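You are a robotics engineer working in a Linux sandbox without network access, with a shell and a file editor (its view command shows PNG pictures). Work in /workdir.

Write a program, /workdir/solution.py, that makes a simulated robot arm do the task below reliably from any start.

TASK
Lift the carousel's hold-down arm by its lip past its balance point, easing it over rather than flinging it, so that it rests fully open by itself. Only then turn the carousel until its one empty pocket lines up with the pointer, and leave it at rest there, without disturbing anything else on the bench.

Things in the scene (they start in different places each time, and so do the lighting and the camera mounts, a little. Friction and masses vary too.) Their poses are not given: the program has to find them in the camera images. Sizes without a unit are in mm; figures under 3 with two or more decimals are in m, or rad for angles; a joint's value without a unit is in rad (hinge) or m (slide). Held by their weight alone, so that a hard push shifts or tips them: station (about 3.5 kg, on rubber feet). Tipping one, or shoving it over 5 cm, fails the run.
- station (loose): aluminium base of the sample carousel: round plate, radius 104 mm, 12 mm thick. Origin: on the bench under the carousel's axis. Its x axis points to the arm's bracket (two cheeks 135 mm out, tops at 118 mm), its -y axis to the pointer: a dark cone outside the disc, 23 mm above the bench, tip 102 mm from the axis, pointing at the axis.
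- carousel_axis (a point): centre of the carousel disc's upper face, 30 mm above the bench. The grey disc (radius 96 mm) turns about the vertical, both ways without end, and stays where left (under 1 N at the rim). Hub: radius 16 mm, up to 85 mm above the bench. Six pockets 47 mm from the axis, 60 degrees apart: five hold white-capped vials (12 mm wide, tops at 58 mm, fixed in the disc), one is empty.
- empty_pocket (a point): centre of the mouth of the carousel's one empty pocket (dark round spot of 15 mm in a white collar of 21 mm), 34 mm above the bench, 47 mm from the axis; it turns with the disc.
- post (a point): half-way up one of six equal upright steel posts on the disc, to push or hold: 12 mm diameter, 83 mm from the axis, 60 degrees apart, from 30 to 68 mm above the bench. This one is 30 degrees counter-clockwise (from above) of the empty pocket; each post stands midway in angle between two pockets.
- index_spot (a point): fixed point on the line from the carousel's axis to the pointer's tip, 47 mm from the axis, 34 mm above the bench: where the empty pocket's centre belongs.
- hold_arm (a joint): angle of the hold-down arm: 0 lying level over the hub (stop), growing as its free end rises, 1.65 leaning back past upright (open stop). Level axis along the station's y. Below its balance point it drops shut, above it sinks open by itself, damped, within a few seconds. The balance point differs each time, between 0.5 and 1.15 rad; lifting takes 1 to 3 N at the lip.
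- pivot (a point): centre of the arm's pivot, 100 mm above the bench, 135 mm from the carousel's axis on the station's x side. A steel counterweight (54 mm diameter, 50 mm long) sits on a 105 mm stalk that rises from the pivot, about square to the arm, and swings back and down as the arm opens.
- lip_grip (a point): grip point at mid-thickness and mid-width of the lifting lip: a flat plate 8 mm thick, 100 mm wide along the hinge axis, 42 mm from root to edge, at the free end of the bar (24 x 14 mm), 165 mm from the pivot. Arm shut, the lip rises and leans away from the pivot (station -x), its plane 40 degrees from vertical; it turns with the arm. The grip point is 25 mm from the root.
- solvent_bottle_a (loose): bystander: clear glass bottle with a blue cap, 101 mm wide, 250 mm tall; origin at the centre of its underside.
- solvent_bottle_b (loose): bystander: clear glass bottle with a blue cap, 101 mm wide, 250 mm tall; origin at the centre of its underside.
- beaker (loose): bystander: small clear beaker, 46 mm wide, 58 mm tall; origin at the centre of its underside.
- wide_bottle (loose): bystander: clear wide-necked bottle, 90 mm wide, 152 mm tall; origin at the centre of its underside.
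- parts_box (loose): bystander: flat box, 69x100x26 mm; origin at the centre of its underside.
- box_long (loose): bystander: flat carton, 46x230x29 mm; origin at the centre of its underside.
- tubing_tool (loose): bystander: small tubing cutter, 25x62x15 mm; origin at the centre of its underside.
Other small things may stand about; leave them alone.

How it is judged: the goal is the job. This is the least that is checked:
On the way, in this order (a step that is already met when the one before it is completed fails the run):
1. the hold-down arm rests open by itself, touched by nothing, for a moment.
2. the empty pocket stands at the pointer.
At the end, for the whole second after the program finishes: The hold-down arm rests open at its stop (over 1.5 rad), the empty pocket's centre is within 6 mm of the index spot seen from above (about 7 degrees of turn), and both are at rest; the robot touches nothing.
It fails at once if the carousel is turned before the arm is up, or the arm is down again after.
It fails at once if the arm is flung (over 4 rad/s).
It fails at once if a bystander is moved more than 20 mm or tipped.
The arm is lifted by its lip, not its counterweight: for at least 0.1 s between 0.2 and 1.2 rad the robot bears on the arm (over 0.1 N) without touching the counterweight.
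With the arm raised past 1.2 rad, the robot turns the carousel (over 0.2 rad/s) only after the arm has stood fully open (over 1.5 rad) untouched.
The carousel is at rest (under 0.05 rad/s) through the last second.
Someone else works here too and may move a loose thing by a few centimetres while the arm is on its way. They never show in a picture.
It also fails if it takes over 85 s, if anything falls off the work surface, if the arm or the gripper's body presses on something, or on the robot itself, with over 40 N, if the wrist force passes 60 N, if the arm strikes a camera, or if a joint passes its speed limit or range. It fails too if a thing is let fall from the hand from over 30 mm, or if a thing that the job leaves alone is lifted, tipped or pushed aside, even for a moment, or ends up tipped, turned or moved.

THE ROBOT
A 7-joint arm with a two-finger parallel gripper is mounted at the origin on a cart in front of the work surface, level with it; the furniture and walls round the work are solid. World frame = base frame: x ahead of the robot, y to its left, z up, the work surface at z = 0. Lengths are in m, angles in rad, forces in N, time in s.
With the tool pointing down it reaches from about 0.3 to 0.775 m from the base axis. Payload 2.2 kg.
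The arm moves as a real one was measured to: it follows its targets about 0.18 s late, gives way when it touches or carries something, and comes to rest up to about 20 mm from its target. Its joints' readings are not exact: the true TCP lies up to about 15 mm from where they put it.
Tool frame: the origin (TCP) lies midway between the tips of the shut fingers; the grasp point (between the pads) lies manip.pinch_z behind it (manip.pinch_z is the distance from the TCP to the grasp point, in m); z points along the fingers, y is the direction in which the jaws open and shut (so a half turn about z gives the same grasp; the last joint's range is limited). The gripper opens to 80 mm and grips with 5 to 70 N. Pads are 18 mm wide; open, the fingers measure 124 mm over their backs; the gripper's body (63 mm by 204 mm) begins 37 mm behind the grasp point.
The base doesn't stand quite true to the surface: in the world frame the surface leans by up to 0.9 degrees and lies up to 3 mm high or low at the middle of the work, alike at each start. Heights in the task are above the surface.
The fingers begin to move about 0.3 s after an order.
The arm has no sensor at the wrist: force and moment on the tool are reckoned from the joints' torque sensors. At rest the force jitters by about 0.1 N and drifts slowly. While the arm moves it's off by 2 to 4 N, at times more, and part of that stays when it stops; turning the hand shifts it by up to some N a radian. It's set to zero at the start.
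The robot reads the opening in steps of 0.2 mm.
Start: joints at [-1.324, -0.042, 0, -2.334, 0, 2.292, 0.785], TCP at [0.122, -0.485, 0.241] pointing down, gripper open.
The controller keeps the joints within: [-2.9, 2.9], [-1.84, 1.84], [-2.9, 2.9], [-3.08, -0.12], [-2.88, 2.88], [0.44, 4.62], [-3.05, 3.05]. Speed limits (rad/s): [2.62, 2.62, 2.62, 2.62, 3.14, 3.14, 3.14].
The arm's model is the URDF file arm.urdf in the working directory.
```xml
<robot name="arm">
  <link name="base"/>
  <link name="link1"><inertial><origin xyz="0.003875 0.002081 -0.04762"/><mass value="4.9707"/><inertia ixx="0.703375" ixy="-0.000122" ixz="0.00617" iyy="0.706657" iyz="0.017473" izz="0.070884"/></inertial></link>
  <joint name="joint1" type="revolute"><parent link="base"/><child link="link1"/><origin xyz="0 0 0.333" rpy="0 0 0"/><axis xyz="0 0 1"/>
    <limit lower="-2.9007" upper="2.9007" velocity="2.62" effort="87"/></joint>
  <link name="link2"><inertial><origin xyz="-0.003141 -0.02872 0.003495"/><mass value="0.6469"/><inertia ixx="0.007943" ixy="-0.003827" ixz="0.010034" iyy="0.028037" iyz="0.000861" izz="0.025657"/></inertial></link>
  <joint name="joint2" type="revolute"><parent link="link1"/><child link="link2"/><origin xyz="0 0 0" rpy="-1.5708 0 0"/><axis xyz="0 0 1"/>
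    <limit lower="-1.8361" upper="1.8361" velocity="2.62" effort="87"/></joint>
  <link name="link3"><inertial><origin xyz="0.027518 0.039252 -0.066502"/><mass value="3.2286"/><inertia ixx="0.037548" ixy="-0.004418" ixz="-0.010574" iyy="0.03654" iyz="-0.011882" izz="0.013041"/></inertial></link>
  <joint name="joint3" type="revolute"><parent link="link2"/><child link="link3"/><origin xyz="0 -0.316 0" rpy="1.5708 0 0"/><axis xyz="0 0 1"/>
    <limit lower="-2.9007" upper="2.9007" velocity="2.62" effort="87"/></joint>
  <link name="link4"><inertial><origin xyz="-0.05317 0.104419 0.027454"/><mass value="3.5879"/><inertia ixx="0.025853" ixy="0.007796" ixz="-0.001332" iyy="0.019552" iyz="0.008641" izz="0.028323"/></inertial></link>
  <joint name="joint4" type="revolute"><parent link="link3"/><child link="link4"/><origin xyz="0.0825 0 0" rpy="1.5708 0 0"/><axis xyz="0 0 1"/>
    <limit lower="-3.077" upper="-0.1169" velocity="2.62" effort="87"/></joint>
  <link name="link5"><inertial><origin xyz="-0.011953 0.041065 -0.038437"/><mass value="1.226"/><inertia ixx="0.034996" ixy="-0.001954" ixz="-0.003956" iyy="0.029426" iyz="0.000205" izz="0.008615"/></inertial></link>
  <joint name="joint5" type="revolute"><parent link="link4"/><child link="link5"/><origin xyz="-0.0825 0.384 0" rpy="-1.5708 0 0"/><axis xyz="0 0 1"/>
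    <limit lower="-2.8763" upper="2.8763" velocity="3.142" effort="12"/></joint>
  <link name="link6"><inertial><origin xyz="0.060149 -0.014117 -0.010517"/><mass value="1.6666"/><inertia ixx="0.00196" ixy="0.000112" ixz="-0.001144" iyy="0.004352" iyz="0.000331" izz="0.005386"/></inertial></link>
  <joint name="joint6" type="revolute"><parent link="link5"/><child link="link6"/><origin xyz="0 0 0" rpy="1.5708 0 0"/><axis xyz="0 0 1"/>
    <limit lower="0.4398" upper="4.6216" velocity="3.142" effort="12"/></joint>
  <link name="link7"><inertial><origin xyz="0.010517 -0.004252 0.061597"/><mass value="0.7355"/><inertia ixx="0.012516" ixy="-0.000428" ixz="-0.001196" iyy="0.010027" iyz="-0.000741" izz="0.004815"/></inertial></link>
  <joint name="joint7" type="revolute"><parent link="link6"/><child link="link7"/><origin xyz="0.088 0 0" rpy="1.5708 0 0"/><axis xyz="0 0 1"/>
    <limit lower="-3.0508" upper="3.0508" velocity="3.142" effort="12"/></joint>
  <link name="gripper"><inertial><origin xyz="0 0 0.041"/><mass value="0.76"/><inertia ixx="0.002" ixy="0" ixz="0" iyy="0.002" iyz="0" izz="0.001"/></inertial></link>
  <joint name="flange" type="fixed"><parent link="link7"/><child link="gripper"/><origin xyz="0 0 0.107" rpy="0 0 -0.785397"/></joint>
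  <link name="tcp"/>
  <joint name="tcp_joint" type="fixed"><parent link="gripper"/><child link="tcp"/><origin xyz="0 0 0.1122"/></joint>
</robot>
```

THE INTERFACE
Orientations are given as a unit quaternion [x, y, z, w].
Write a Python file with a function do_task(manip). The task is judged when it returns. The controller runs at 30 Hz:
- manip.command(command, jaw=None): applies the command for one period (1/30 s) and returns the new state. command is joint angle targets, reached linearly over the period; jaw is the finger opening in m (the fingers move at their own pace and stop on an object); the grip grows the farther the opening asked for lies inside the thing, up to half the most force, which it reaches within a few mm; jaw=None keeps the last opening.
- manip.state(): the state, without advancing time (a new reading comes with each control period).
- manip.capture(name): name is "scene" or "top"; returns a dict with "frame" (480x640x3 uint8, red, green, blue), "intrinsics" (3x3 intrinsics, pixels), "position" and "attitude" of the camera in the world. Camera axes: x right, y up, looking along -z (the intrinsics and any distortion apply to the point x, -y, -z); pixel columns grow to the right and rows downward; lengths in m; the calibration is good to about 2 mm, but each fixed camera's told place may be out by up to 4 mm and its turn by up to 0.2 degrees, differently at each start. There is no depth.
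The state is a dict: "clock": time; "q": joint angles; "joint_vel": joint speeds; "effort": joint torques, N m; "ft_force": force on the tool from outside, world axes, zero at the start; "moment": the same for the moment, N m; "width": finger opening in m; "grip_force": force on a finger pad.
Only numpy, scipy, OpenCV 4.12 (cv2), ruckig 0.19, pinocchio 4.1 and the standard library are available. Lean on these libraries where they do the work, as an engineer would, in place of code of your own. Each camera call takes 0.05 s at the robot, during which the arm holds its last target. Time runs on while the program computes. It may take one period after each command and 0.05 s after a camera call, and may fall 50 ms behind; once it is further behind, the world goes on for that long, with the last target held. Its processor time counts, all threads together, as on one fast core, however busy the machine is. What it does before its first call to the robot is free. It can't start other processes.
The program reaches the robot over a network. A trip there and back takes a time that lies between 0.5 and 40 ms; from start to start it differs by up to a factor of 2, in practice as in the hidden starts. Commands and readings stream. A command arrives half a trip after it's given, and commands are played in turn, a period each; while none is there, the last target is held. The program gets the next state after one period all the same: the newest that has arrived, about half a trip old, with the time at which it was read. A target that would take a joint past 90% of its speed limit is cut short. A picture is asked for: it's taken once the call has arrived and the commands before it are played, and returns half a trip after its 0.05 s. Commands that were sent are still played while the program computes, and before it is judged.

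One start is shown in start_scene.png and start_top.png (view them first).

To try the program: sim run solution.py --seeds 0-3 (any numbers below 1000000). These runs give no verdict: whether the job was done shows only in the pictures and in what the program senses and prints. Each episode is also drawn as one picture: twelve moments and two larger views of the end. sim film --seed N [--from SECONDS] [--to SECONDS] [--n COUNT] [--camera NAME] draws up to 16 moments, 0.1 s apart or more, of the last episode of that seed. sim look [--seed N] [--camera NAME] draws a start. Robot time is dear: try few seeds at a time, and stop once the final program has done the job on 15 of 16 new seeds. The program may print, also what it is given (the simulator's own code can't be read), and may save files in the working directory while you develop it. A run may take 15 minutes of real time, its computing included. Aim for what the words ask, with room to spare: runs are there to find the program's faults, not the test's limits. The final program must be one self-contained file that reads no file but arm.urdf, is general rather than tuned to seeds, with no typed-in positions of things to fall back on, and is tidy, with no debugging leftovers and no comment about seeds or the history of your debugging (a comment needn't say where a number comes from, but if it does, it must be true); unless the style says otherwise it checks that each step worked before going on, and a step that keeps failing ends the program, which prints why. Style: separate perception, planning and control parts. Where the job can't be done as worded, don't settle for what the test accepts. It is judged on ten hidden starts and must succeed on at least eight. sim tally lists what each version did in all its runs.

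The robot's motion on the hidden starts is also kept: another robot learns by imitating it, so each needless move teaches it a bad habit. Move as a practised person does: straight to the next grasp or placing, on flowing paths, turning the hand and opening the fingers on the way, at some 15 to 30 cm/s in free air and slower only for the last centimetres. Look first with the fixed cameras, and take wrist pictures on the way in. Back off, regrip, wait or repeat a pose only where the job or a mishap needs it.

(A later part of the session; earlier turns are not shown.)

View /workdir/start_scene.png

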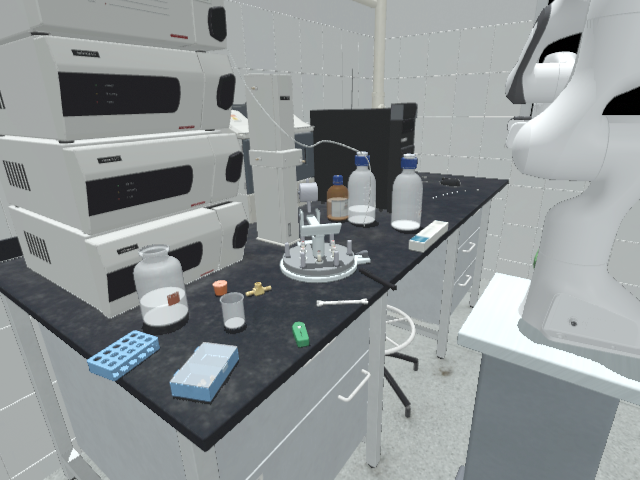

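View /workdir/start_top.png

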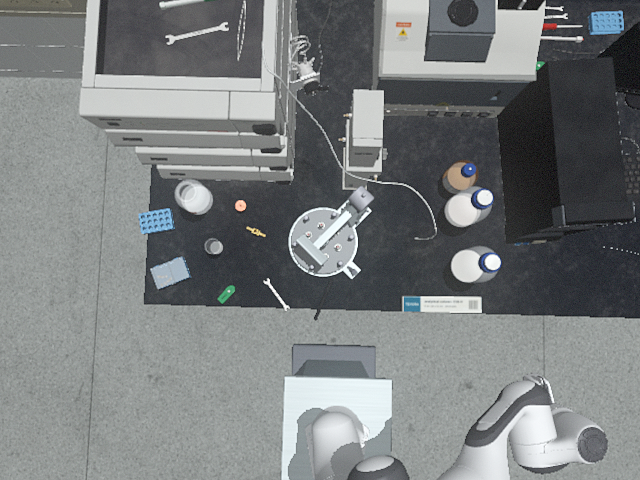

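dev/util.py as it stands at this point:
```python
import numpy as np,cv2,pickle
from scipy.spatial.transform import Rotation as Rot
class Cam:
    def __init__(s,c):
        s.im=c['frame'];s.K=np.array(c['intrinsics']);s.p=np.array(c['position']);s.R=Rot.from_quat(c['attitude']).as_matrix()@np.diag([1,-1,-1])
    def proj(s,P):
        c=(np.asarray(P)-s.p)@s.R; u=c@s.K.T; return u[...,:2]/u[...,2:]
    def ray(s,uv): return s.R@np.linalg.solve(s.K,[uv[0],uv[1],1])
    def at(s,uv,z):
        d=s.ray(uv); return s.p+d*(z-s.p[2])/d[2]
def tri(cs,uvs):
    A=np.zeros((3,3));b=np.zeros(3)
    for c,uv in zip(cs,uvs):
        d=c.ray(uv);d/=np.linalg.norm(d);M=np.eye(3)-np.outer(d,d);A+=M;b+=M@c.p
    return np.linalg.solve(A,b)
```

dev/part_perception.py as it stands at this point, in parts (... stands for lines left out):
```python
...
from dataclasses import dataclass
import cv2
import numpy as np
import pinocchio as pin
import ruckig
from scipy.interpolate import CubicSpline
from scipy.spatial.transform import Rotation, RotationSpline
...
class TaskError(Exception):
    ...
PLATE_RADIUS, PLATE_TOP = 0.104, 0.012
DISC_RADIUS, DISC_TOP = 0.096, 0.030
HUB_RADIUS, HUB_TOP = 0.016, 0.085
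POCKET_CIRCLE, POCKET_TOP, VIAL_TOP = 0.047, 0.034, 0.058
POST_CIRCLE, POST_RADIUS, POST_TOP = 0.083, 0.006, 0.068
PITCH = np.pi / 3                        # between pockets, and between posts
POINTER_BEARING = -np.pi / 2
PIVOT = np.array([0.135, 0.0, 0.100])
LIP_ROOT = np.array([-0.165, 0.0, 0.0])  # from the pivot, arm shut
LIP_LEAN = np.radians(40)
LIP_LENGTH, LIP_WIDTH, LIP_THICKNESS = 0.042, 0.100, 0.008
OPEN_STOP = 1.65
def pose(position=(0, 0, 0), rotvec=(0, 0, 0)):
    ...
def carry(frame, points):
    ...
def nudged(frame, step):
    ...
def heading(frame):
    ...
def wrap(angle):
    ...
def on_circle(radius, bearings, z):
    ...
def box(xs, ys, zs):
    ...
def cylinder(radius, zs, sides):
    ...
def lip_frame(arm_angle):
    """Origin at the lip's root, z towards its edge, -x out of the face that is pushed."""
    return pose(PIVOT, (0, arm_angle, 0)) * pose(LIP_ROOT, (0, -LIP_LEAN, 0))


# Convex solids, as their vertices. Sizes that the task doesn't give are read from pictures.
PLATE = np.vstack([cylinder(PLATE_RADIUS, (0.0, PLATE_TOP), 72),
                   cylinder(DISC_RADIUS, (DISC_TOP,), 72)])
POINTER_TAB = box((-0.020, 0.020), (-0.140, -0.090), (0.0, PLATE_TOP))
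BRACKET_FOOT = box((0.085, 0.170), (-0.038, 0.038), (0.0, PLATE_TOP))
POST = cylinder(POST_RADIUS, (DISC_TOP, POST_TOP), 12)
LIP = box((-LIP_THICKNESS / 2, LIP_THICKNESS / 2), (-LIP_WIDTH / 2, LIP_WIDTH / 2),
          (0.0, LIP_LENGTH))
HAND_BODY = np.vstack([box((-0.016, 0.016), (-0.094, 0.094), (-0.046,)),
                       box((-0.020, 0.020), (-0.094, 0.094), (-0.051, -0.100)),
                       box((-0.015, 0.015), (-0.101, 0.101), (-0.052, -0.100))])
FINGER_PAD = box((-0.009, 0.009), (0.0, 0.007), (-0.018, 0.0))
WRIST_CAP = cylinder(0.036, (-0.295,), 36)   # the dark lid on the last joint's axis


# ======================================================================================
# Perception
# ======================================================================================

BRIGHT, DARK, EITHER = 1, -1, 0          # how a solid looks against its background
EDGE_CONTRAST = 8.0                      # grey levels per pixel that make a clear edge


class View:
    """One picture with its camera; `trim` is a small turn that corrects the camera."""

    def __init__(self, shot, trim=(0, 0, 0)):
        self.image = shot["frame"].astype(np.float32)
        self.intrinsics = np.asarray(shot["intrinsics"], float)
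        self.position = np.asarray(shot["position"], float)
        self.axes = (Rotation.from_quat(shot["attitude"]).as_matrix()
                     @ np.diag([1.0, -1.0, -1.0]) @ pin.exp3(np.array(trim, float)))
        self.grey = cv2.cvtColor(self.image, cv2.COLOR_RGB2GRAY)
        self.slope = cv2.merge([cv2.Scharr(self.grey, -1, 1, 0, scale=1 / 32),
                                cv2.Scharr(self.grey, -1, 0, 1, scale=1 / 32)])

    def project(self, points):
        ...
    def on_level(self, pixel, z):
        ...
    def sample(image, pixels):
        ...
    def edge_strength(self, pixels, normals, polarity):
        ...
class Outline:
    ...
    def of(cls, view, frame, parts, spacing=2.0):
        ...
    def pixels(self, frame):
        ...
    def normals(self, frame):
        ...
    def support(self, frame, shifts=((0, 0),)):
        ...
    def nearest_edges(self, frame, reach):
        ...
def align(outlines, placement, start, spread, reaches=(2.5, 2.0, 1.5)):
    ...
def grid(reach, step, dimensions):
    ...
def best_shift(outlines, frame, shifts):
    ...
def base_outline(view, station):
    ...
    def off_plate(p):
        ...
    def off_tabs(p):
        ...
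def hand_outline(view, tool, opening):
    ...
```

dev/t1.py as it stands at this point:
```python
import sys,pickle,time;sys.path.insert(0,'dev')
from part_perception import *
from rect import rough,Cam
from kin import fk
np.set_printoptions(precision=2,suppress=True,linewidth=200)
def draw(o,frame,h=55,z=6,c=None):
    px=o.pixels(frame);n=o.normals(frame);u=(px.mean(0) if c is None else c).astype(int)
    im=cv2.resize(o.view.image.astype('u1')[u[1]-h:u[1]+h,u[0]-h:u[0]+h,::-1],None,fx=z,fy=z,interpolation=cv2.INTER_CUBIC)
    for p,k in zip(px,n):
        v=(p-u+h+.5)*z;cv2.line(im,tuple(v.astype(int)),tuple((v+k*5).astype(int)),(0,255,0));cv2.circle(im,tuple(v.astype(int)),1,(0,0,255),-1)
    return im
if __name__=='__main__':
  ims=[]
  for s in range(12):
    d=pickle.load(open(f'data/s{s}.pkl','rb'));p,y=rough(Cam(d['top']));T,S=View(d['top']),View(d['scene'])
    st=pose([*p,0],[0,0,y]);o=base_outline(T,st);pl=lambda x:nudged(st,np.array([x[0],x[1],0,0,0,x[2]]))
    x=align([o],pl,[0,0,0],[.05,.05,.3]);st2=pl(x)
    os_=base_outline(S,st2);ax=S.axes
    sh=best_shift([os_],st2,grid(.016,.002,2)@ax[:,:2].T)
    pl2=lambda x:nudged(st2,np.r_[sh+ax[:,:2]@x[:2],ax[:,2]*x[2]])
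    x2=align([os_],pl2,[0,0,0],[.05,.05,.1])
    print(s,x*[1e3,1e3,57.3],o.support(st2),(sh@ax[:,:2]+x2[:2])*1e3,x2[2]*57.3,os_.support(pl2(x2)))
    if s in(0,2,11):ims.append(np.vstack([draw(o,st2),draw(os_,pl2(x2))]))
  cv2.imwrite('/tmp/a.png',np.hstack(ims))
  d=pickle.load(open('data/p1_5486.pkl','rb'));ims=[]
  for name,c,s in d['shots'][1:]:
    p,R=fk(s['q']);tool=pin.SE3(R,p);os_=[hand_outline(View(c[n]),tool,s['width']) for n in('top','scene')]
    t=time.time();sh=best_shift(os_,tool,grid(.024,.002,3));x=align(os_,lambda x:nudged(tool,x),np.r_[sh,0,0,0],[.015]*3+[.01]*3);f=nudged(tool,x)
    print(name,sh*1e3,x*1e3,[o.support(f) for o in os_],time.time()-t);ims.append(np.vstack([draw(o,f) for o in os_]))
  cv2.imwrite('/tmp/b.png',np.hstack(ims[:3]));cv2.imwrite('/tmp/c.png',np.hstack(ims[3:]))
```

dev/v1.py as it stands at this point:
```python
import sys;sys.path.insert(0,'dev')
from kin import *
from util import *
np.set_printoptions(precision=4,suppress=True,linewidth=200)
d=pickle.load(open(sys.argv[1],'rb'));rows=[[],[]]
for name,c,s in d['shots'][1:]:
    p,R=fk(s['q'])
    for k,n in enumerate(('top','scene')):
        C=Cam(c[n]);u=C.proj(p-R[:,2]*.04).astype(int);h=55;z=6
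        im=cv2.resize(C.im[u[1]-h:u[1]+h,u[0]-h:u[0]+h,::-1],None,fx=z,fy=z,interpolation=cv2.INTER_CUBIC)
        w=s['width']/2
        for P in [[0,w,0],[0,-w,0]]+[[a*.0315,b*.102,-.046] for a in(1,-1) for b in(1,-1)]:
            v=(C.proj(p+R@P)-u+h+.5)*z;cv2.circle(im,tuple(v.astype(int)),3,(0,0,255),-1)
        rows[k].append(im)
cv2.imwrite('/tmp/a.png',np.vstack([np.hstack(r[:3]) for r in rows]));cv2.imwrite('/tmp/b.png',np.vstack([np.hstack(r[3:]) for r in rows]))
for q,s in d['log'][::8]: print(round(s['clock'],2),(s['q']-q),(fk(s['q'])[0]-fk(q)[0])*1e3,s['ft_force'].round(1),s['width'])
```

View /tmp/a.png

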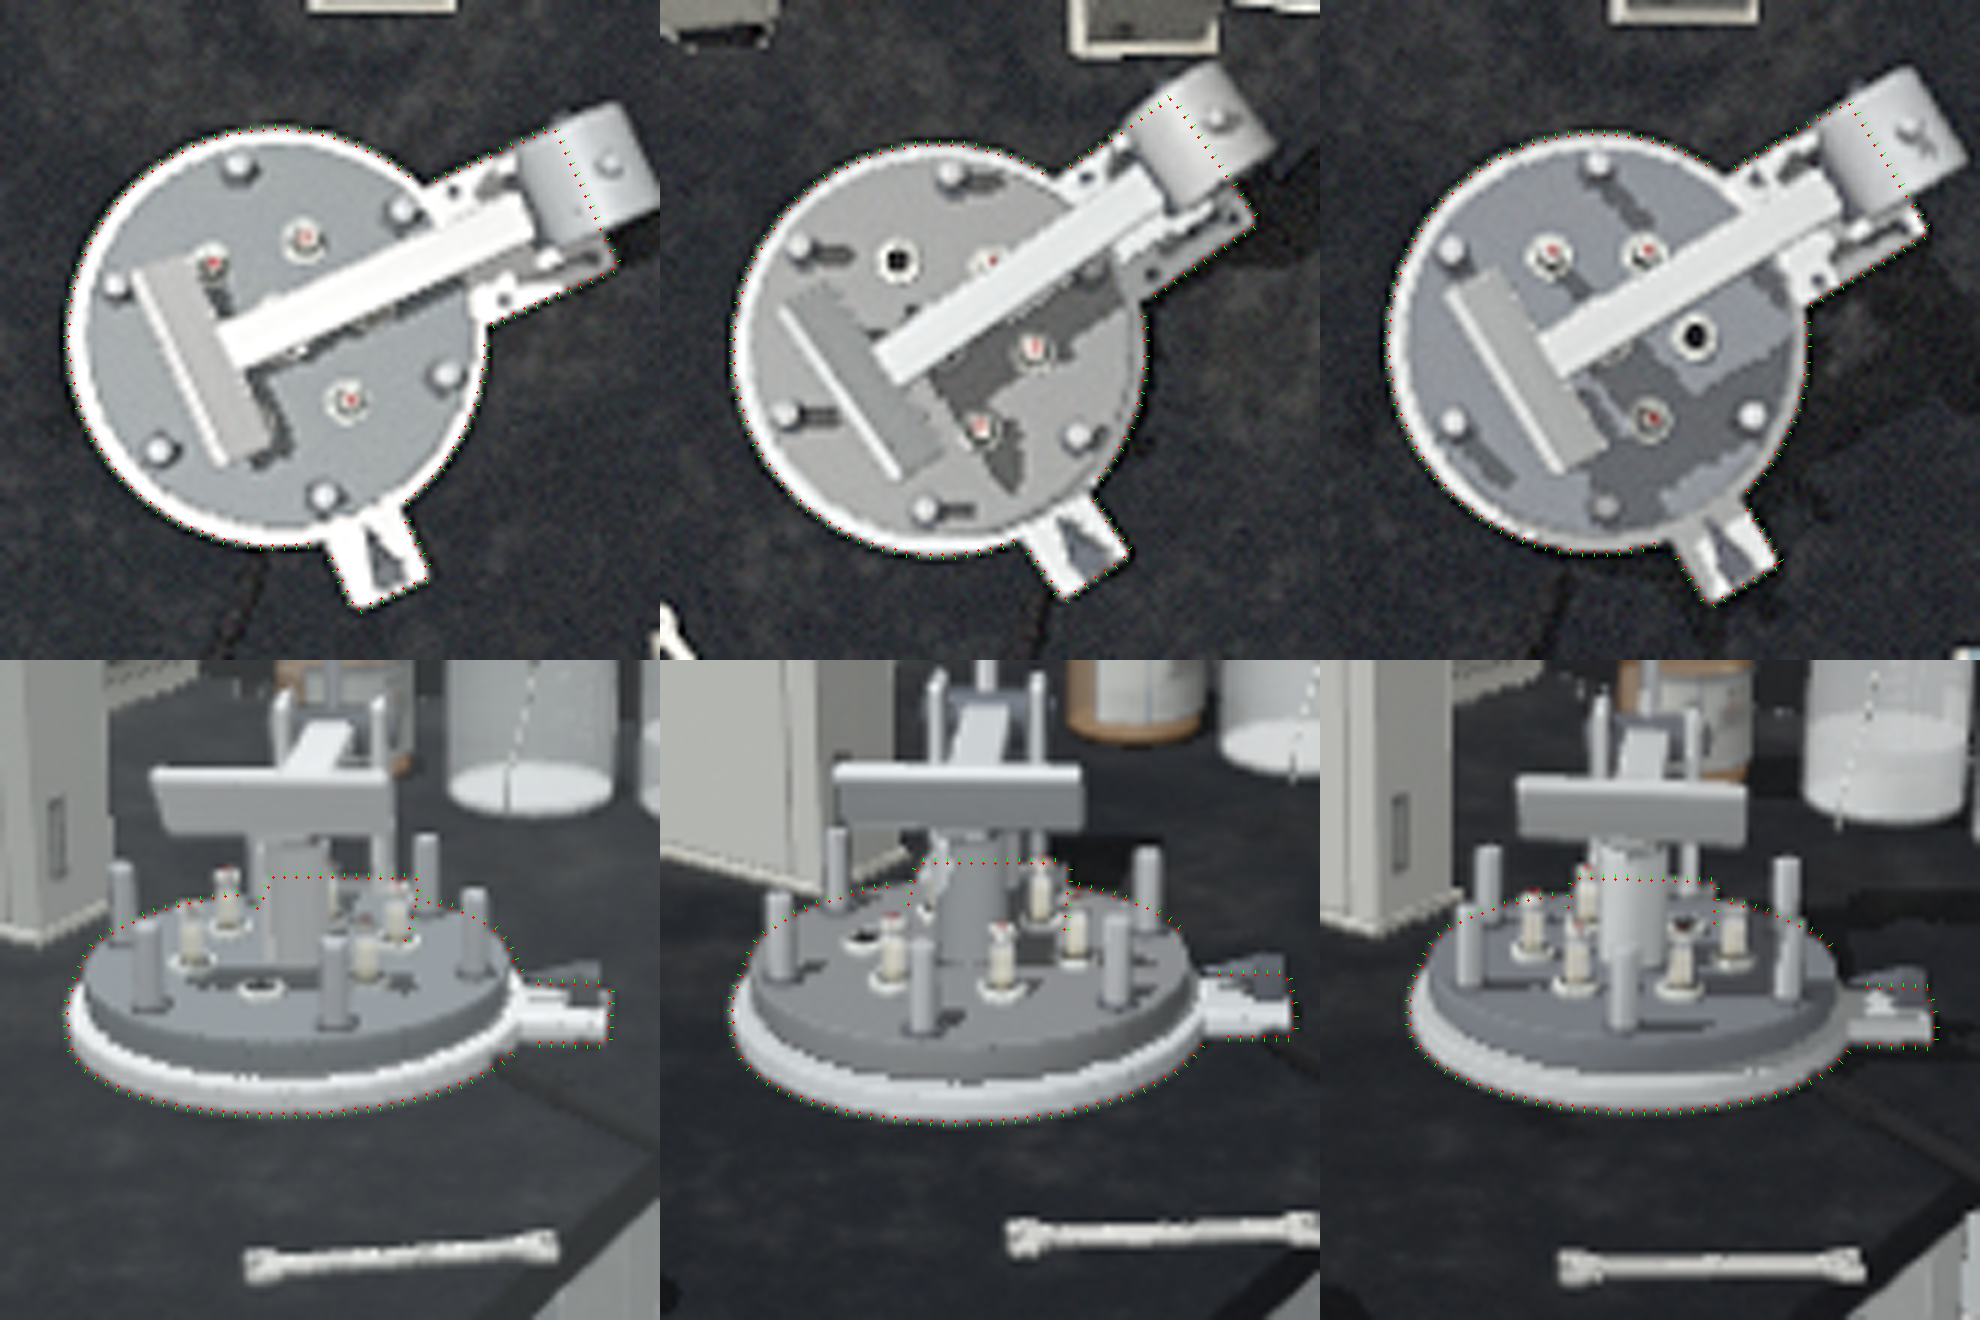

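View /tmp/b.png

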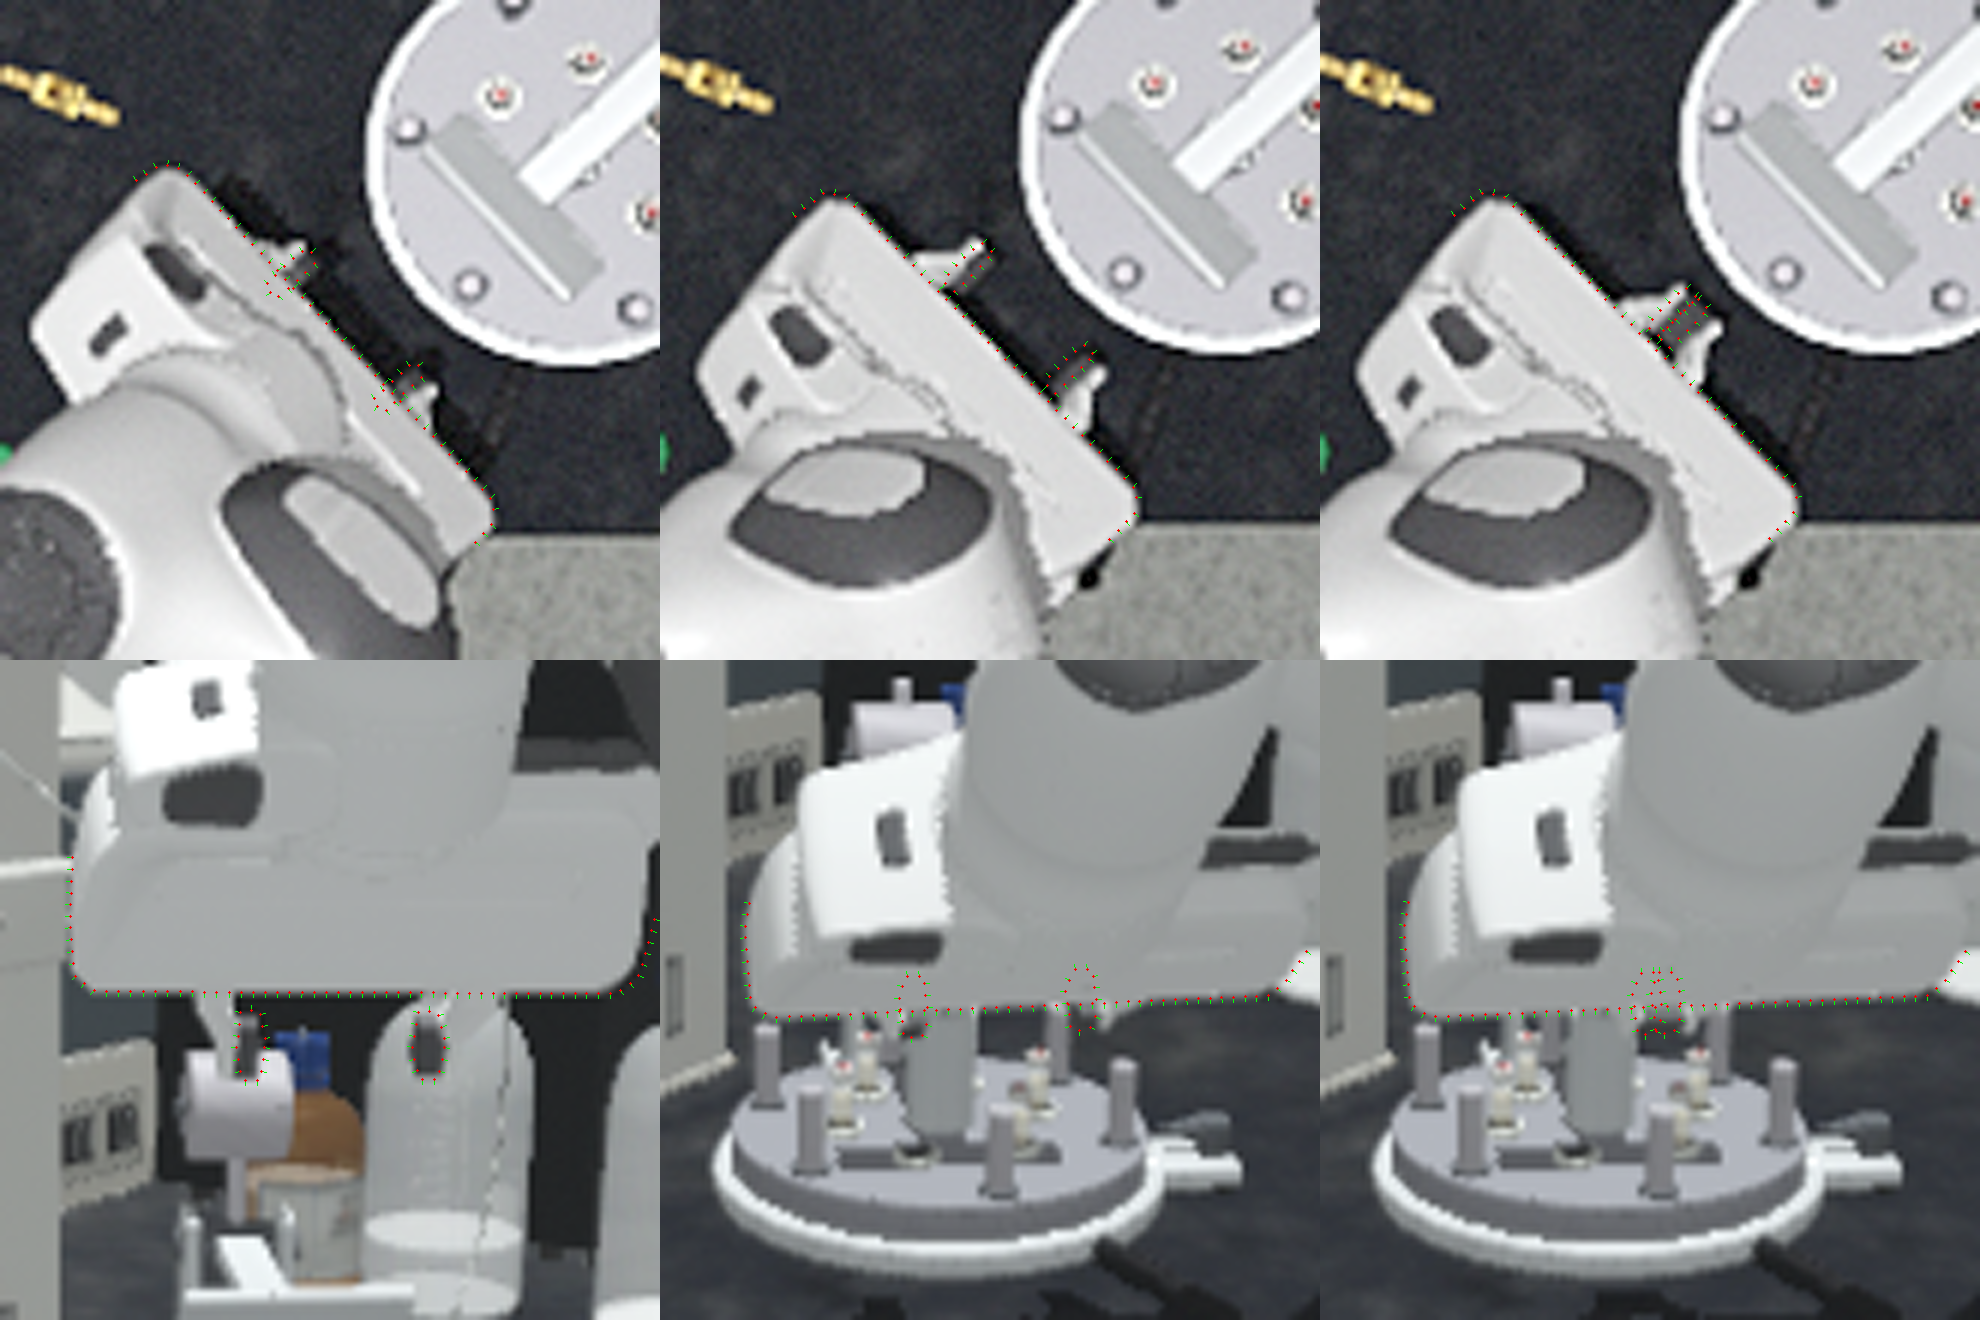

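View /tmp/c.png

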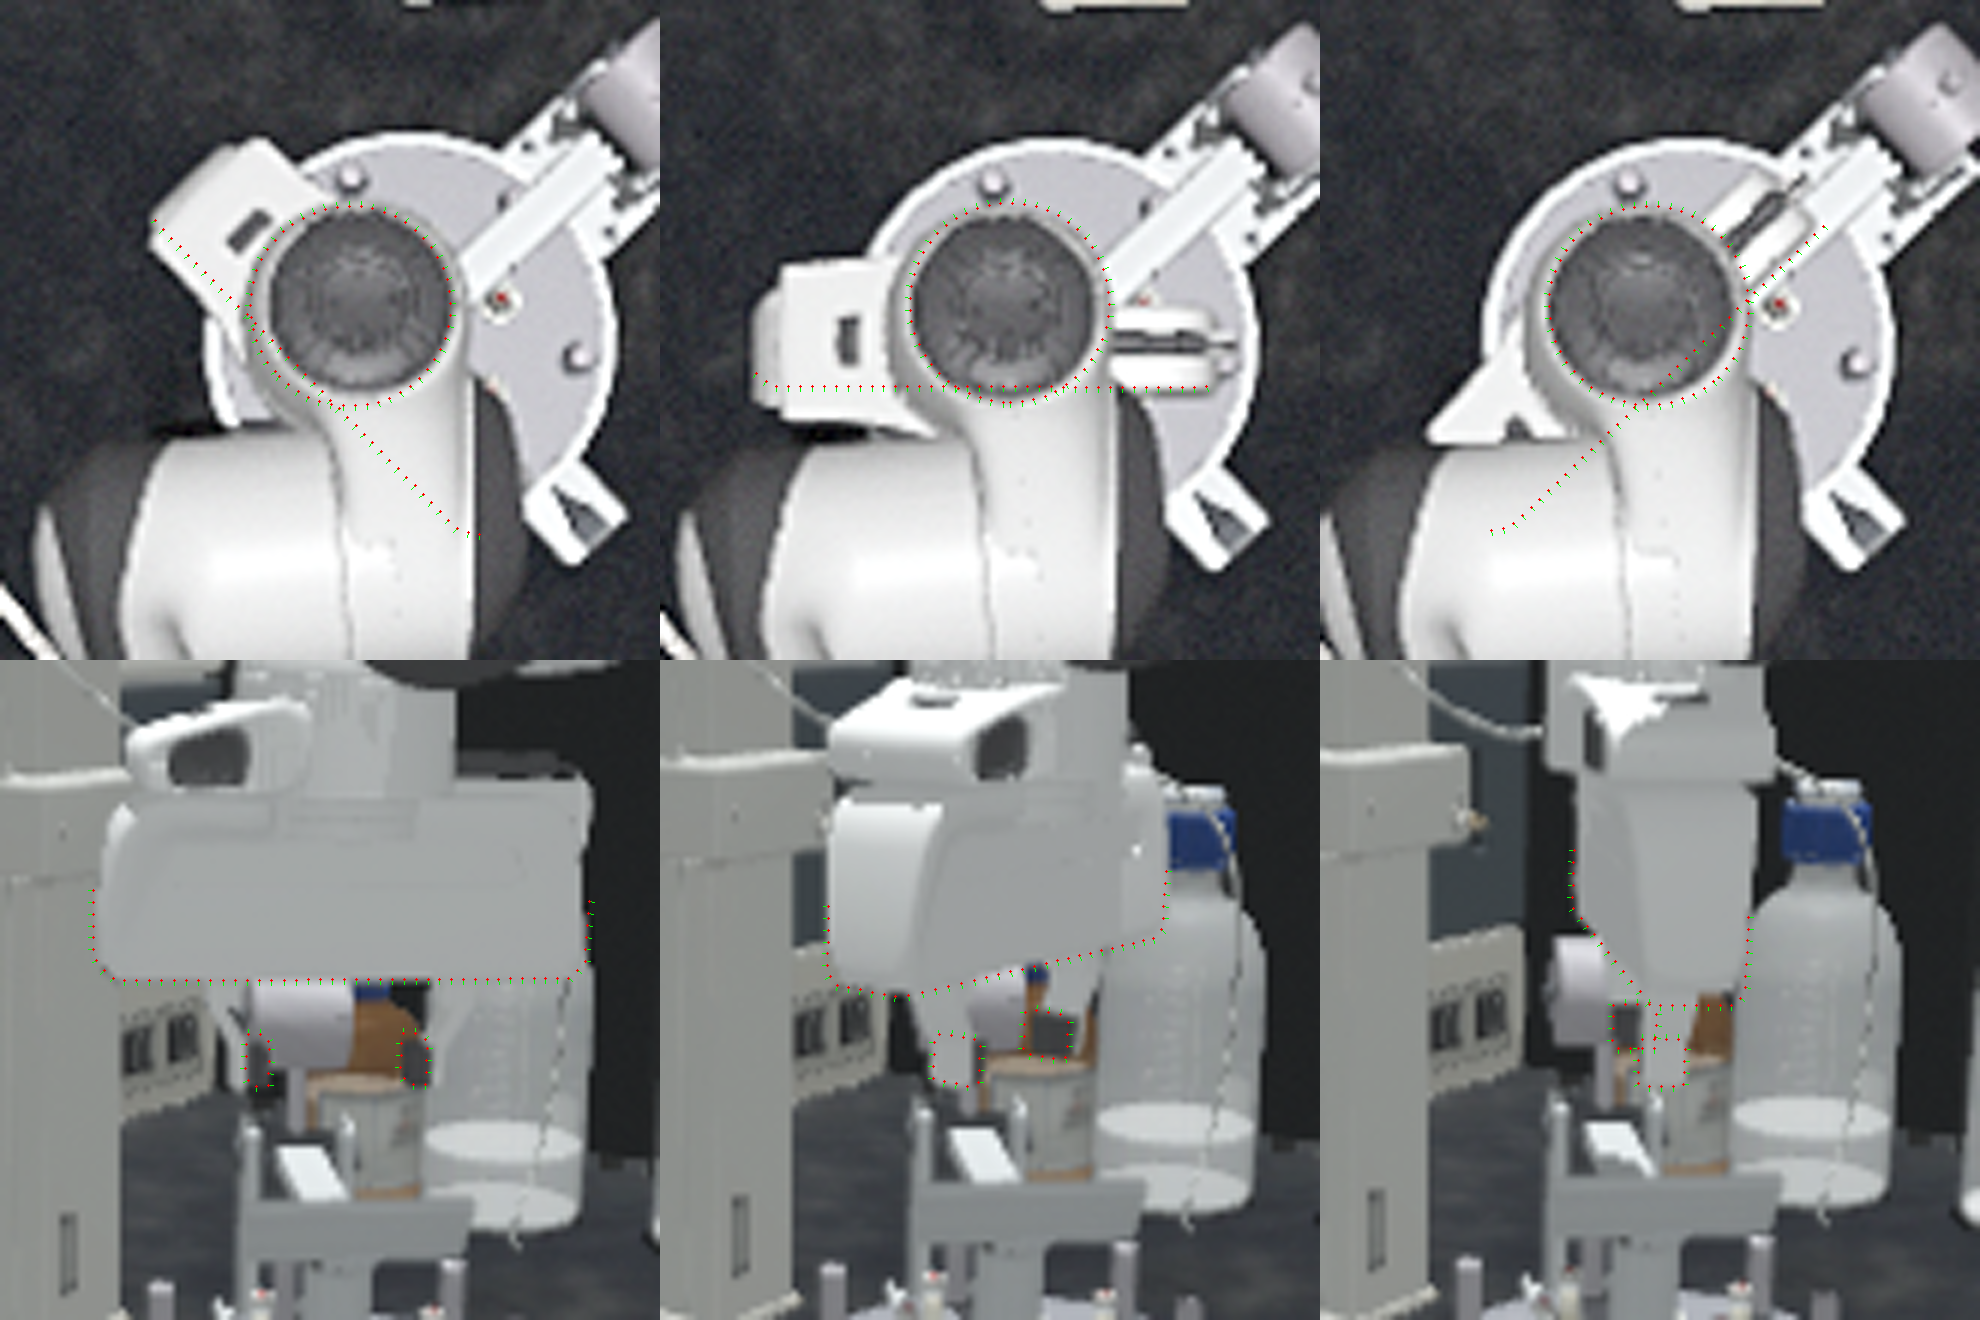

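```bash
cd /workdir; sed -i 's/cylinder(0.036, (-0.295,), 36)/cylinder(0.033, (-0.295,), 36)/' dev/part_perception.py
python - <<'E'
p='dev/part_perception.py';t=open(p).read()
t=t.replace('''`trim` is a small turn that corrects the camera."""

    def __init__(self, shot, trim=(0, 0, 0)):''','''`trim` is a small shift that corrects the camera."""

    def __init__(self, shot, trim=0.0):''')
t=t.replace('''np.asarray(shot["position"], float)
''','''np.asarray(shot["position"], float) + trim
''').replace('''(Rotation.from_quat(shot["attitude"]).as_matrix()
                     @ np.diag([1.0, -1.0, -1.0]) @ pin.exp3(np.array(trim, float)))''','''Rotation.from_quat(shot["attitude"]).as_matrix() @ np.diag([1, -1, -1])''')
t+='''

def pocket_evidence(view, station, bearings):
    """How well `view` bears out (0 to 6) that the empty pocket stands at each bearing.

    Each vial counts with the red septum in its cap, the pocket with its dark mouth in a
    white collar. What is hidden counts for nothing, whatever the bearing.
    """
    redness = view.image[..., 0] - view.image[..., 1:].max(axis=2)
    redness = cv2.GaussianBlur(redness, (0, 0), 0.6) - cv2.blur(redness, (9, 9))
    caps = on_circle(POCKET_CIRCLE, bearings[:, None] + PITCH * np.arange(1, 6), VIAL_TOP)
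    vials = np.tanh(np.maximum(view.sample(redness, view.project(carry(station, caps))), 0) / 15)

    mouths = on_circle(POCKET_CIRCLE, bearings[:, None], POCKET_TOP)
    inner, collar = (view.sample(view.grey, view.project(carry(station, mouths + ring))).mean(axis=1)
                     for ring in (cylinder(0.002, (0,), 6), cylinder(0.009, (0,), 12)))
    return vials.sum(axis=1) + np.clip(1.6 - 2 * inner / (collar + 1), 0, 1)


class Perception:
    """Keeps the station's pose, and measures the hand, the arm and the disc against it.

    The top camera defines the frame; the scene camera is trimmed to agree with it, so that
    the cameras' errors cancel between the hand and the station.
    """

    BEARINGS = np.radians(np.arange(360.0))

    def __init__(self, manip):
        self.manip = manip
        self.scene_trim = np.zeros(3)
        self.top = self.scene = self.station = None
        self.evidence = np.zeros(len(self.BEARINGS))

    def look(self):
        shots = self.manip.capture("top"), self.manip.capture("scene")
        self.top, self.scene = View(shots[0]), View(shots[1], self.scene_trim)

    def look_from_top(self):
        self.top = View(self.manip.capture("top"))

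    def _fit_station(self, guess, views):
        """`guess` slid and turned on the bench to fit the views, and its support from above."""
        def placement(x):
            return guess * pose((x[0], x[1], 0), (0, 0, x[2]))

        outlines = [base_outline(view, guess) for view in views]
        station = placement(align(outlines, placement, np.zeros(3), (0.05, 0.05, 0.3)))
        return station, outlines[0].support(station)[0]

    def _search_station(self, lean):
        """The best fit among the plate-sized circles in the top picture."""
        radius = self.top.intrinsics[0, 0] * PLATE_RADIUS / self.top.position[2]
        circles = cv2.HoughCircles(self.top.grey.astype(np.uint8), cv2.HOUGH_GRADIENT, 1, radius / 4,
                                   param1=200, param2=12, minRadius=int(radius - 1),
                                   maxRadius=int(radius + 2))
        best = None, 0.0
        for circle in [] if circles is None else circles[0, :8]:
            centre = self.top.on_level(circle[:2], PLATE_TOP) * [1, 1, 0]
            level = pin.SE3(lean, centre)
            outline = base_outline(self.top, level)
            level = nudged(level, np.r_[best_shift([outline], level, grid(0.009, 0.003, 2) @ np.eye(2, 3)),
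                                        0, 0, 0])
            turned = [level * pose(rotvec=(0, 0, yaw)) for yaw in self.BEARINGS[::3]]
            guess = max(turned, key=lambda frame: outline.support(frame)[0])
            best = max(best, self._fit_station(guess, [self.top]), key=lambda fit: fit[1])
            if best[1] > 0.75:
                break
        if best[1] < 0.55:
            raise TaskError("the station can't be found in the top picture")
        return best[0]

    def survey(self):
        """First look: the station, the bench's lean, and the scene camera's trim."""
        self.look()
        station = self._search_station(np.eye(3))
        across = self.scene.axes[:, :2].T
        outline = base_outline(self.scene, station)
        shift = best_shift([outline], station, grid(0.020, 0.002, 2) @ across)
        x = align([outline], lambda x: nudged(station, np.r_[shift + x[:2] @ across, x[2:], 0]),
                  np.zeros(4), (0.02, 0.02, 0.01, 0.01))
        self.scene_trim = -(shift + x[:2] @ across)
        self.scene.position += self.scene_trim
        self.station, _ = self._fit_station(nudged(station, np.r_[0, 0, 0, x[2:], 0]),
                                            [self.top, self.scene])
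        self.note_pocket()

    def track_station(self):
        """Refit the station in the last pictures; returns how far it has moved."""
        before = self.station
        outlines = [base_outline(view, before) for view in (self.top, self.scene)]
        shifts = grid(0.060, 0.003, 2) @ before.rotation[:, :2].T
        guess = nudged(before, np.r_[best_shift(outlines, before, shifts), 0, 0, 0])
        self.station, support = self._fit_station(guess, [self.top, self.scene])
        self.support = support
        return np.linalg.norm(self.station.translation - before.translation)

    def note_pocket(self):
        """Add what the last pictures show of the pockets."""
        for view in (self.top, self.scene):
            self.evidence += pocket_evidence(view, self.station, self.BEARINGS)

    def pocket_bearing(self):
        """The empty pocket's bearing in the station's frame, made exact by the posts."""
        best = np.argmax(self.evidence)
        rivals = np.abs(wrap(self.BEARINGS - self.BEARINGS[best])) > PITCH / 2
        self.margin = self.evidence[best] - self.evidence[rivals].max()
        def placement(x):
            return self.station * pose(rotvec=(0, 0, self.BEARINGS[best] + x[0]))

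        posts = [(POST + spot, EITHER, lambda p: p[:, 2] > DISC_TOP + 0.008)
                 for spot in on_circle(POST_CIRCLE, PITCH * (np.arange(6) + 0.5), 0.0)]
        outline = Outline.of(self.scene, placement([0]), posts, spacing=1.5)
        return wrap(self.BEARINGS[best] + align([outline], placement, [0], [0.05], (1.5, 1.5))[0])
'''
open(p,'w').write(t)
E
cat > dev/t2.py <<'E'
from t1 import *
class Fake:
    def __init__(s,d):s.d=d
    def capture(s,n):return s.d[n]
if __name__=='__main__':
  ims=[]
  for s in range(12):
    P=Perception(Fake(pickle.load(open(f'data/s{s}.pkl','rb'))));t=time.time();P.survey();t=time.time()-t;b=P.pocket_bearing()
    ev=[pocket_evidence(v,P.station,P.BEARINGS) for v in(P.top,P.scene)];i=np.argmax(P.evidence)
    loc=[i-10+np.argmax(e[np.arange(i-10,i+11)%360]) for e in ev]
    print(s,f'{t:.2f}',P.station.translation*1e3,np.degrees(heading(P.station)).round(1),np.degrees(P.station.rotation[:2,2]),P.scene_trim*1e3,'b',(np.degrees(b)%360).round(1),i,np.array(loc),np.array([ev[0][i],ev[1][i],P.margin]))
    row=[]
    for v in(P.top,P.scene):
        pts=np.vstack([on_circle(.047,[b],.034),on_circle(.083,b+PITCH*(np.arange(6)+.5),.068),carry(lip_frame(0),LIP),[[0,-.102,.023]]])
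        o=Outline(v,pts,pts*0+[0,1e-3,1e-3],np.zeros(len(pts)));row.append(draw(o,P.station,45,5,v.project(carry(P.station,[0,0,.05]))))
    ims.append(np.hstack(row))
  cv2.imwrite('/tmp/a.png',np.vstack([np.hstack(ims[i:i+2]) for i in(0,2,4)]));cv2.imwrite('/tmp/b.png',np.vstack([np.hstack(ims[i:i+2]) for i in(6,8,10)]))
E
python dev/t2.py
```

View /tmp/a.png

```text
0 0.12 [550.91  18.44   0.  ] -65.4 [0.37 0.19] [6.84 3.75 1.74] b 170.5 169 [169 169] [3.1  3.08 0.8 ]
1 0.11 [537.88 118.36   0.  ] -33.1 [ 0.37 -0.01] [-0.96 -1.1   1.11] b 41.8 42 [42 42] [3.94 3.   1.56]
2 0.10 [568.32  75.74   0.  ] -57.0 [0.37 0.33] [4.19 0.31 6.27] b 81.1 81 [81 81] [3.91 3.3  2.36]
3 0.09 [546.99  20.03   0.  ] -47.6 [0.21 0.49] [-3.65 -2.19 -0.7 ] b 158.2 159 [159 159] [4.02 2.87 1.2 ]
4 0.10 [561.58  52.82   0.  ] -63.1 [0.39 0.2 ] [-3.38 -1.33 -2.22] b 117.7 118 [116 118] [4.01 2.89 1.44]
5 0.10 [556.77  33.61   0.  ] -45.0 [0.35 0.3 ] [-4.1  -2.19 -1.9 ] b 203.6 203 [204 202] [3.94 4.47 1.37]
6 0.10 [569.89  16.87   0.  ] -53.2 [0.28 0.27] [-2.47 -1.09 -1.41] b 41.7 41 [41 41] [3.65 2.48 1.27]
7 0.10 [553.73  30.64   0.  ] -39.4 [0.37 0.24] [4.09 1.87 2.86] b 194.8 195 [195 194] [3.29 3.8  0.73]
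8 0.10 [568.11  68.92   0.  ] -46.7 [0.34 0.32] [-3.28 -1.48 -2.26] b 60.5 61 [60 62] [3.79 2.25 0.82]
9 0.10 [563.91  -7.26   0.  ] -55.2 [0.19 0.22] [6.29 3.27 1.94] b 335.2 334 [336 333] [3.87 3.47 1.89]
10 0.09 [565.09 103.99   0.  ] -35.9 [0.33 0.32] [ 1.7   1.24 -0.14] b 61.5 63 [62 63] [3.73 3.34 1.64]
11 0.09 [544.35   7.47   0.  ] -58.3 [0.33 0.41] [-2.85 -1.74 -0.53] b 330.2 330 [330 330] [4.02 3.24 1.88]
```

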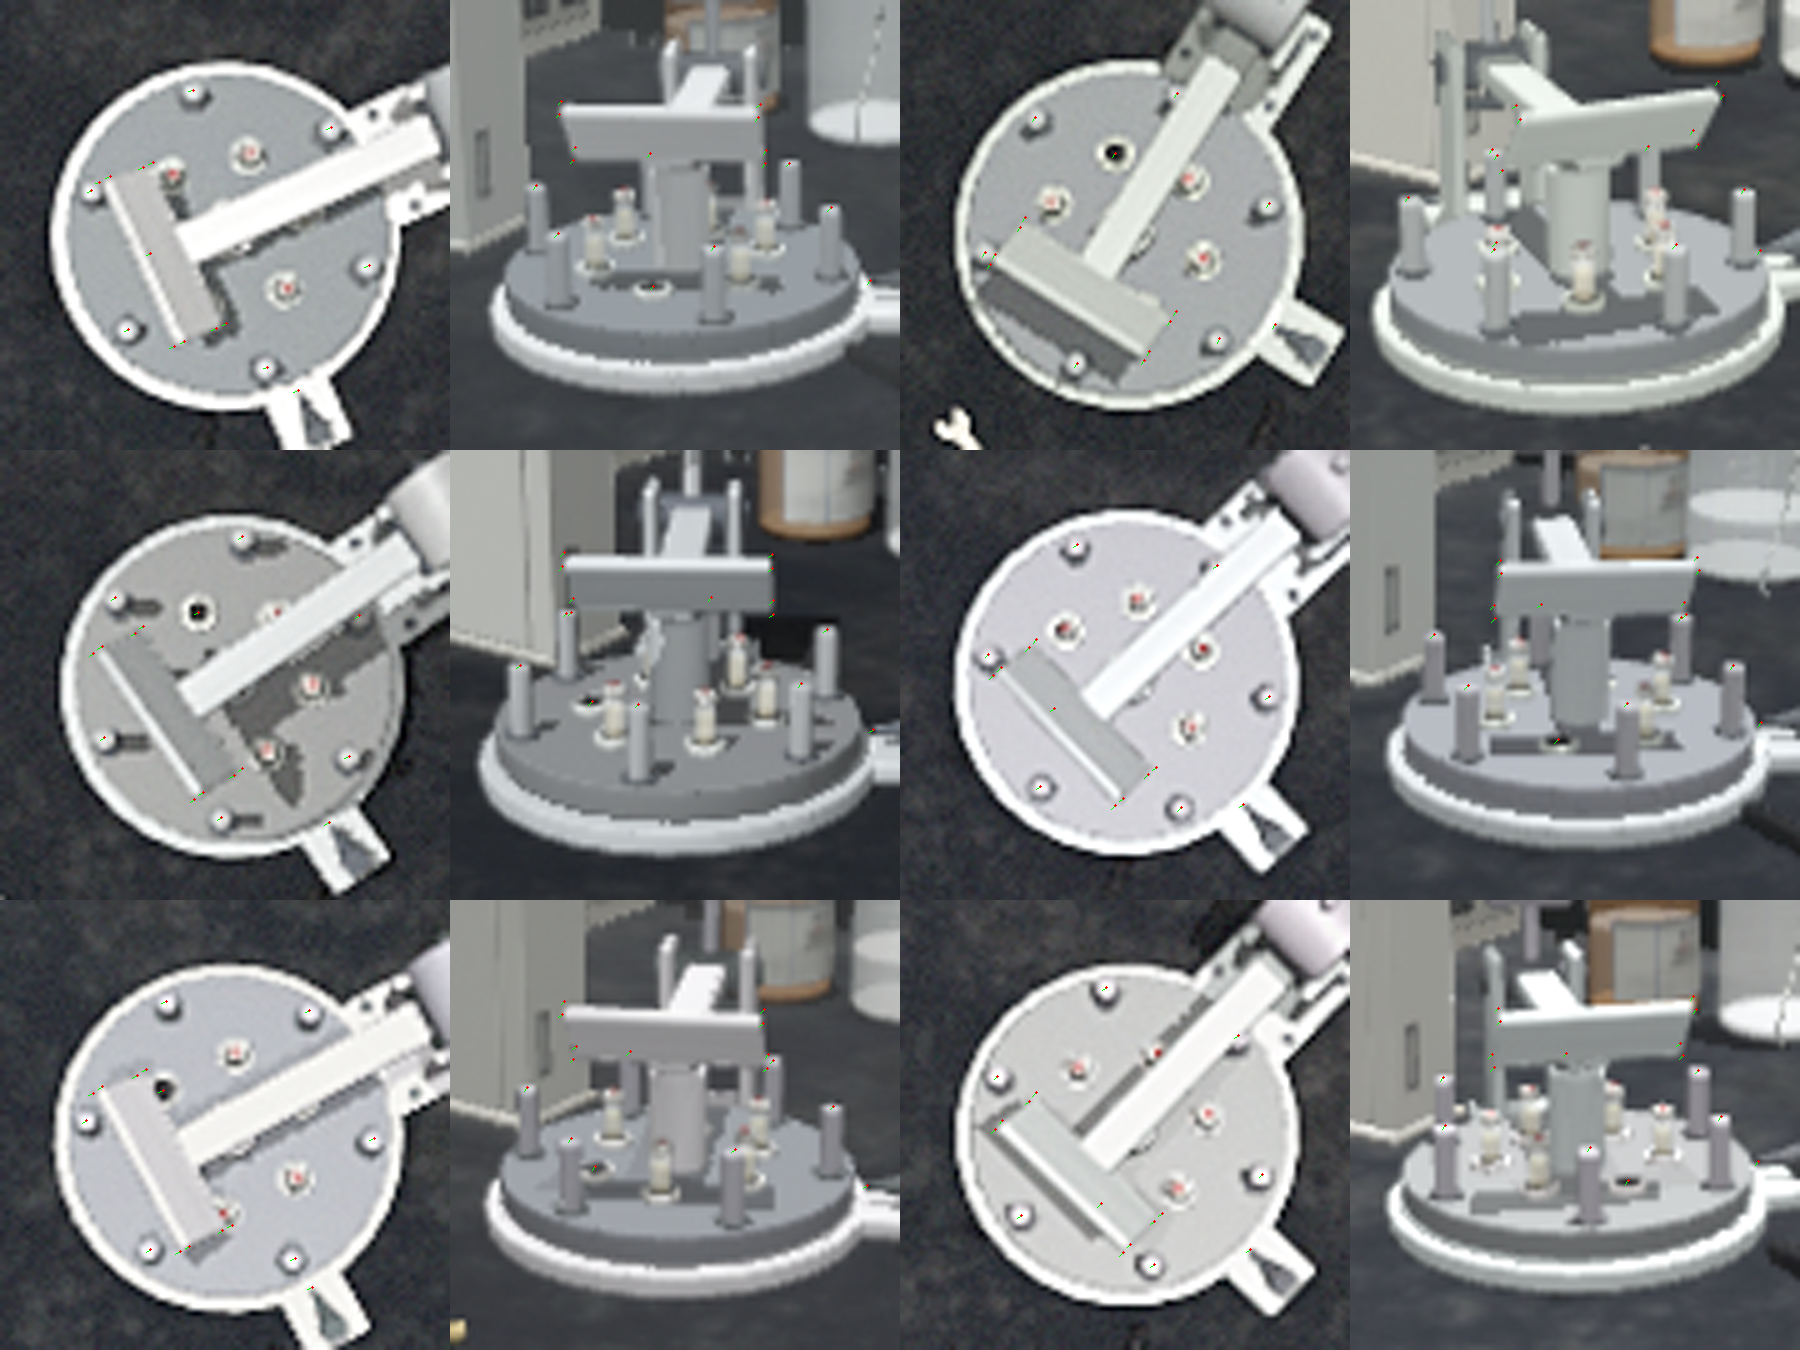

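```bash
cd /workdir; python - <<'E'
import sys;sys.path.insert(0,'dev')
from util import *
np.set_printoptions(precision=3,suppress=True)
d=pickle.load(open('data/s0.pkl','rb'));T,S=Cam(d['top']),Cam(d['scene'])
f=lambda u:np.array(u)/2.5-.5
for n,a,b in[('top front-left',(893,358),(660,199)),('top front-right',(966,358),(694,200)),('clamp fl',(872,420),(680,392)),('clamp fr',(958,420),(718,388)),('base fl',(860,460),(690,632)),('tube',(945,445),(748,377)),('tube',(1010,447),(778,367)),('tube',(1098,550),(885,405)),('tube end',(1045,582),(890,590))]:
    P=tri([T,S],[f(a),f(b)]);print(n,P,T.proj(P)-f(a),S.proj(P)-f(b))
E
```

```text
top front-left [ 0.719 -0.002  0.482] [1.725 2.058] [-2.2   -0.311]
top front-right [ 0.72  -0.063  0.486] [1.114 1.419] [-1.403 -0.154]
clamp fl [0.705 0.001 0.285] [1.726 2.164] [-2.528 -0.222]
clamp fr [ 0.71  -0.082  0.282] [0.403 0.54 ] [-0.576 -0.034]
base fl [ 0.714 -0.004  0.   ] [1.358 1.763] [-2.258 -0.099]
tube [ 0.673 -0.073  0.296] [2.913 4.149] [-4.395 -0.263]
tube [ 0.672 -0.135  0.303] [2.428 3.648] [-3.62  -0.143]
tube [ 0.576 -0.232  0.253] [1.729 3.16 ] [-2.966  0.077]
tube end [ 0.563 -0.225  0.017] [1.477 2.737] [-2.858  0.028]
```

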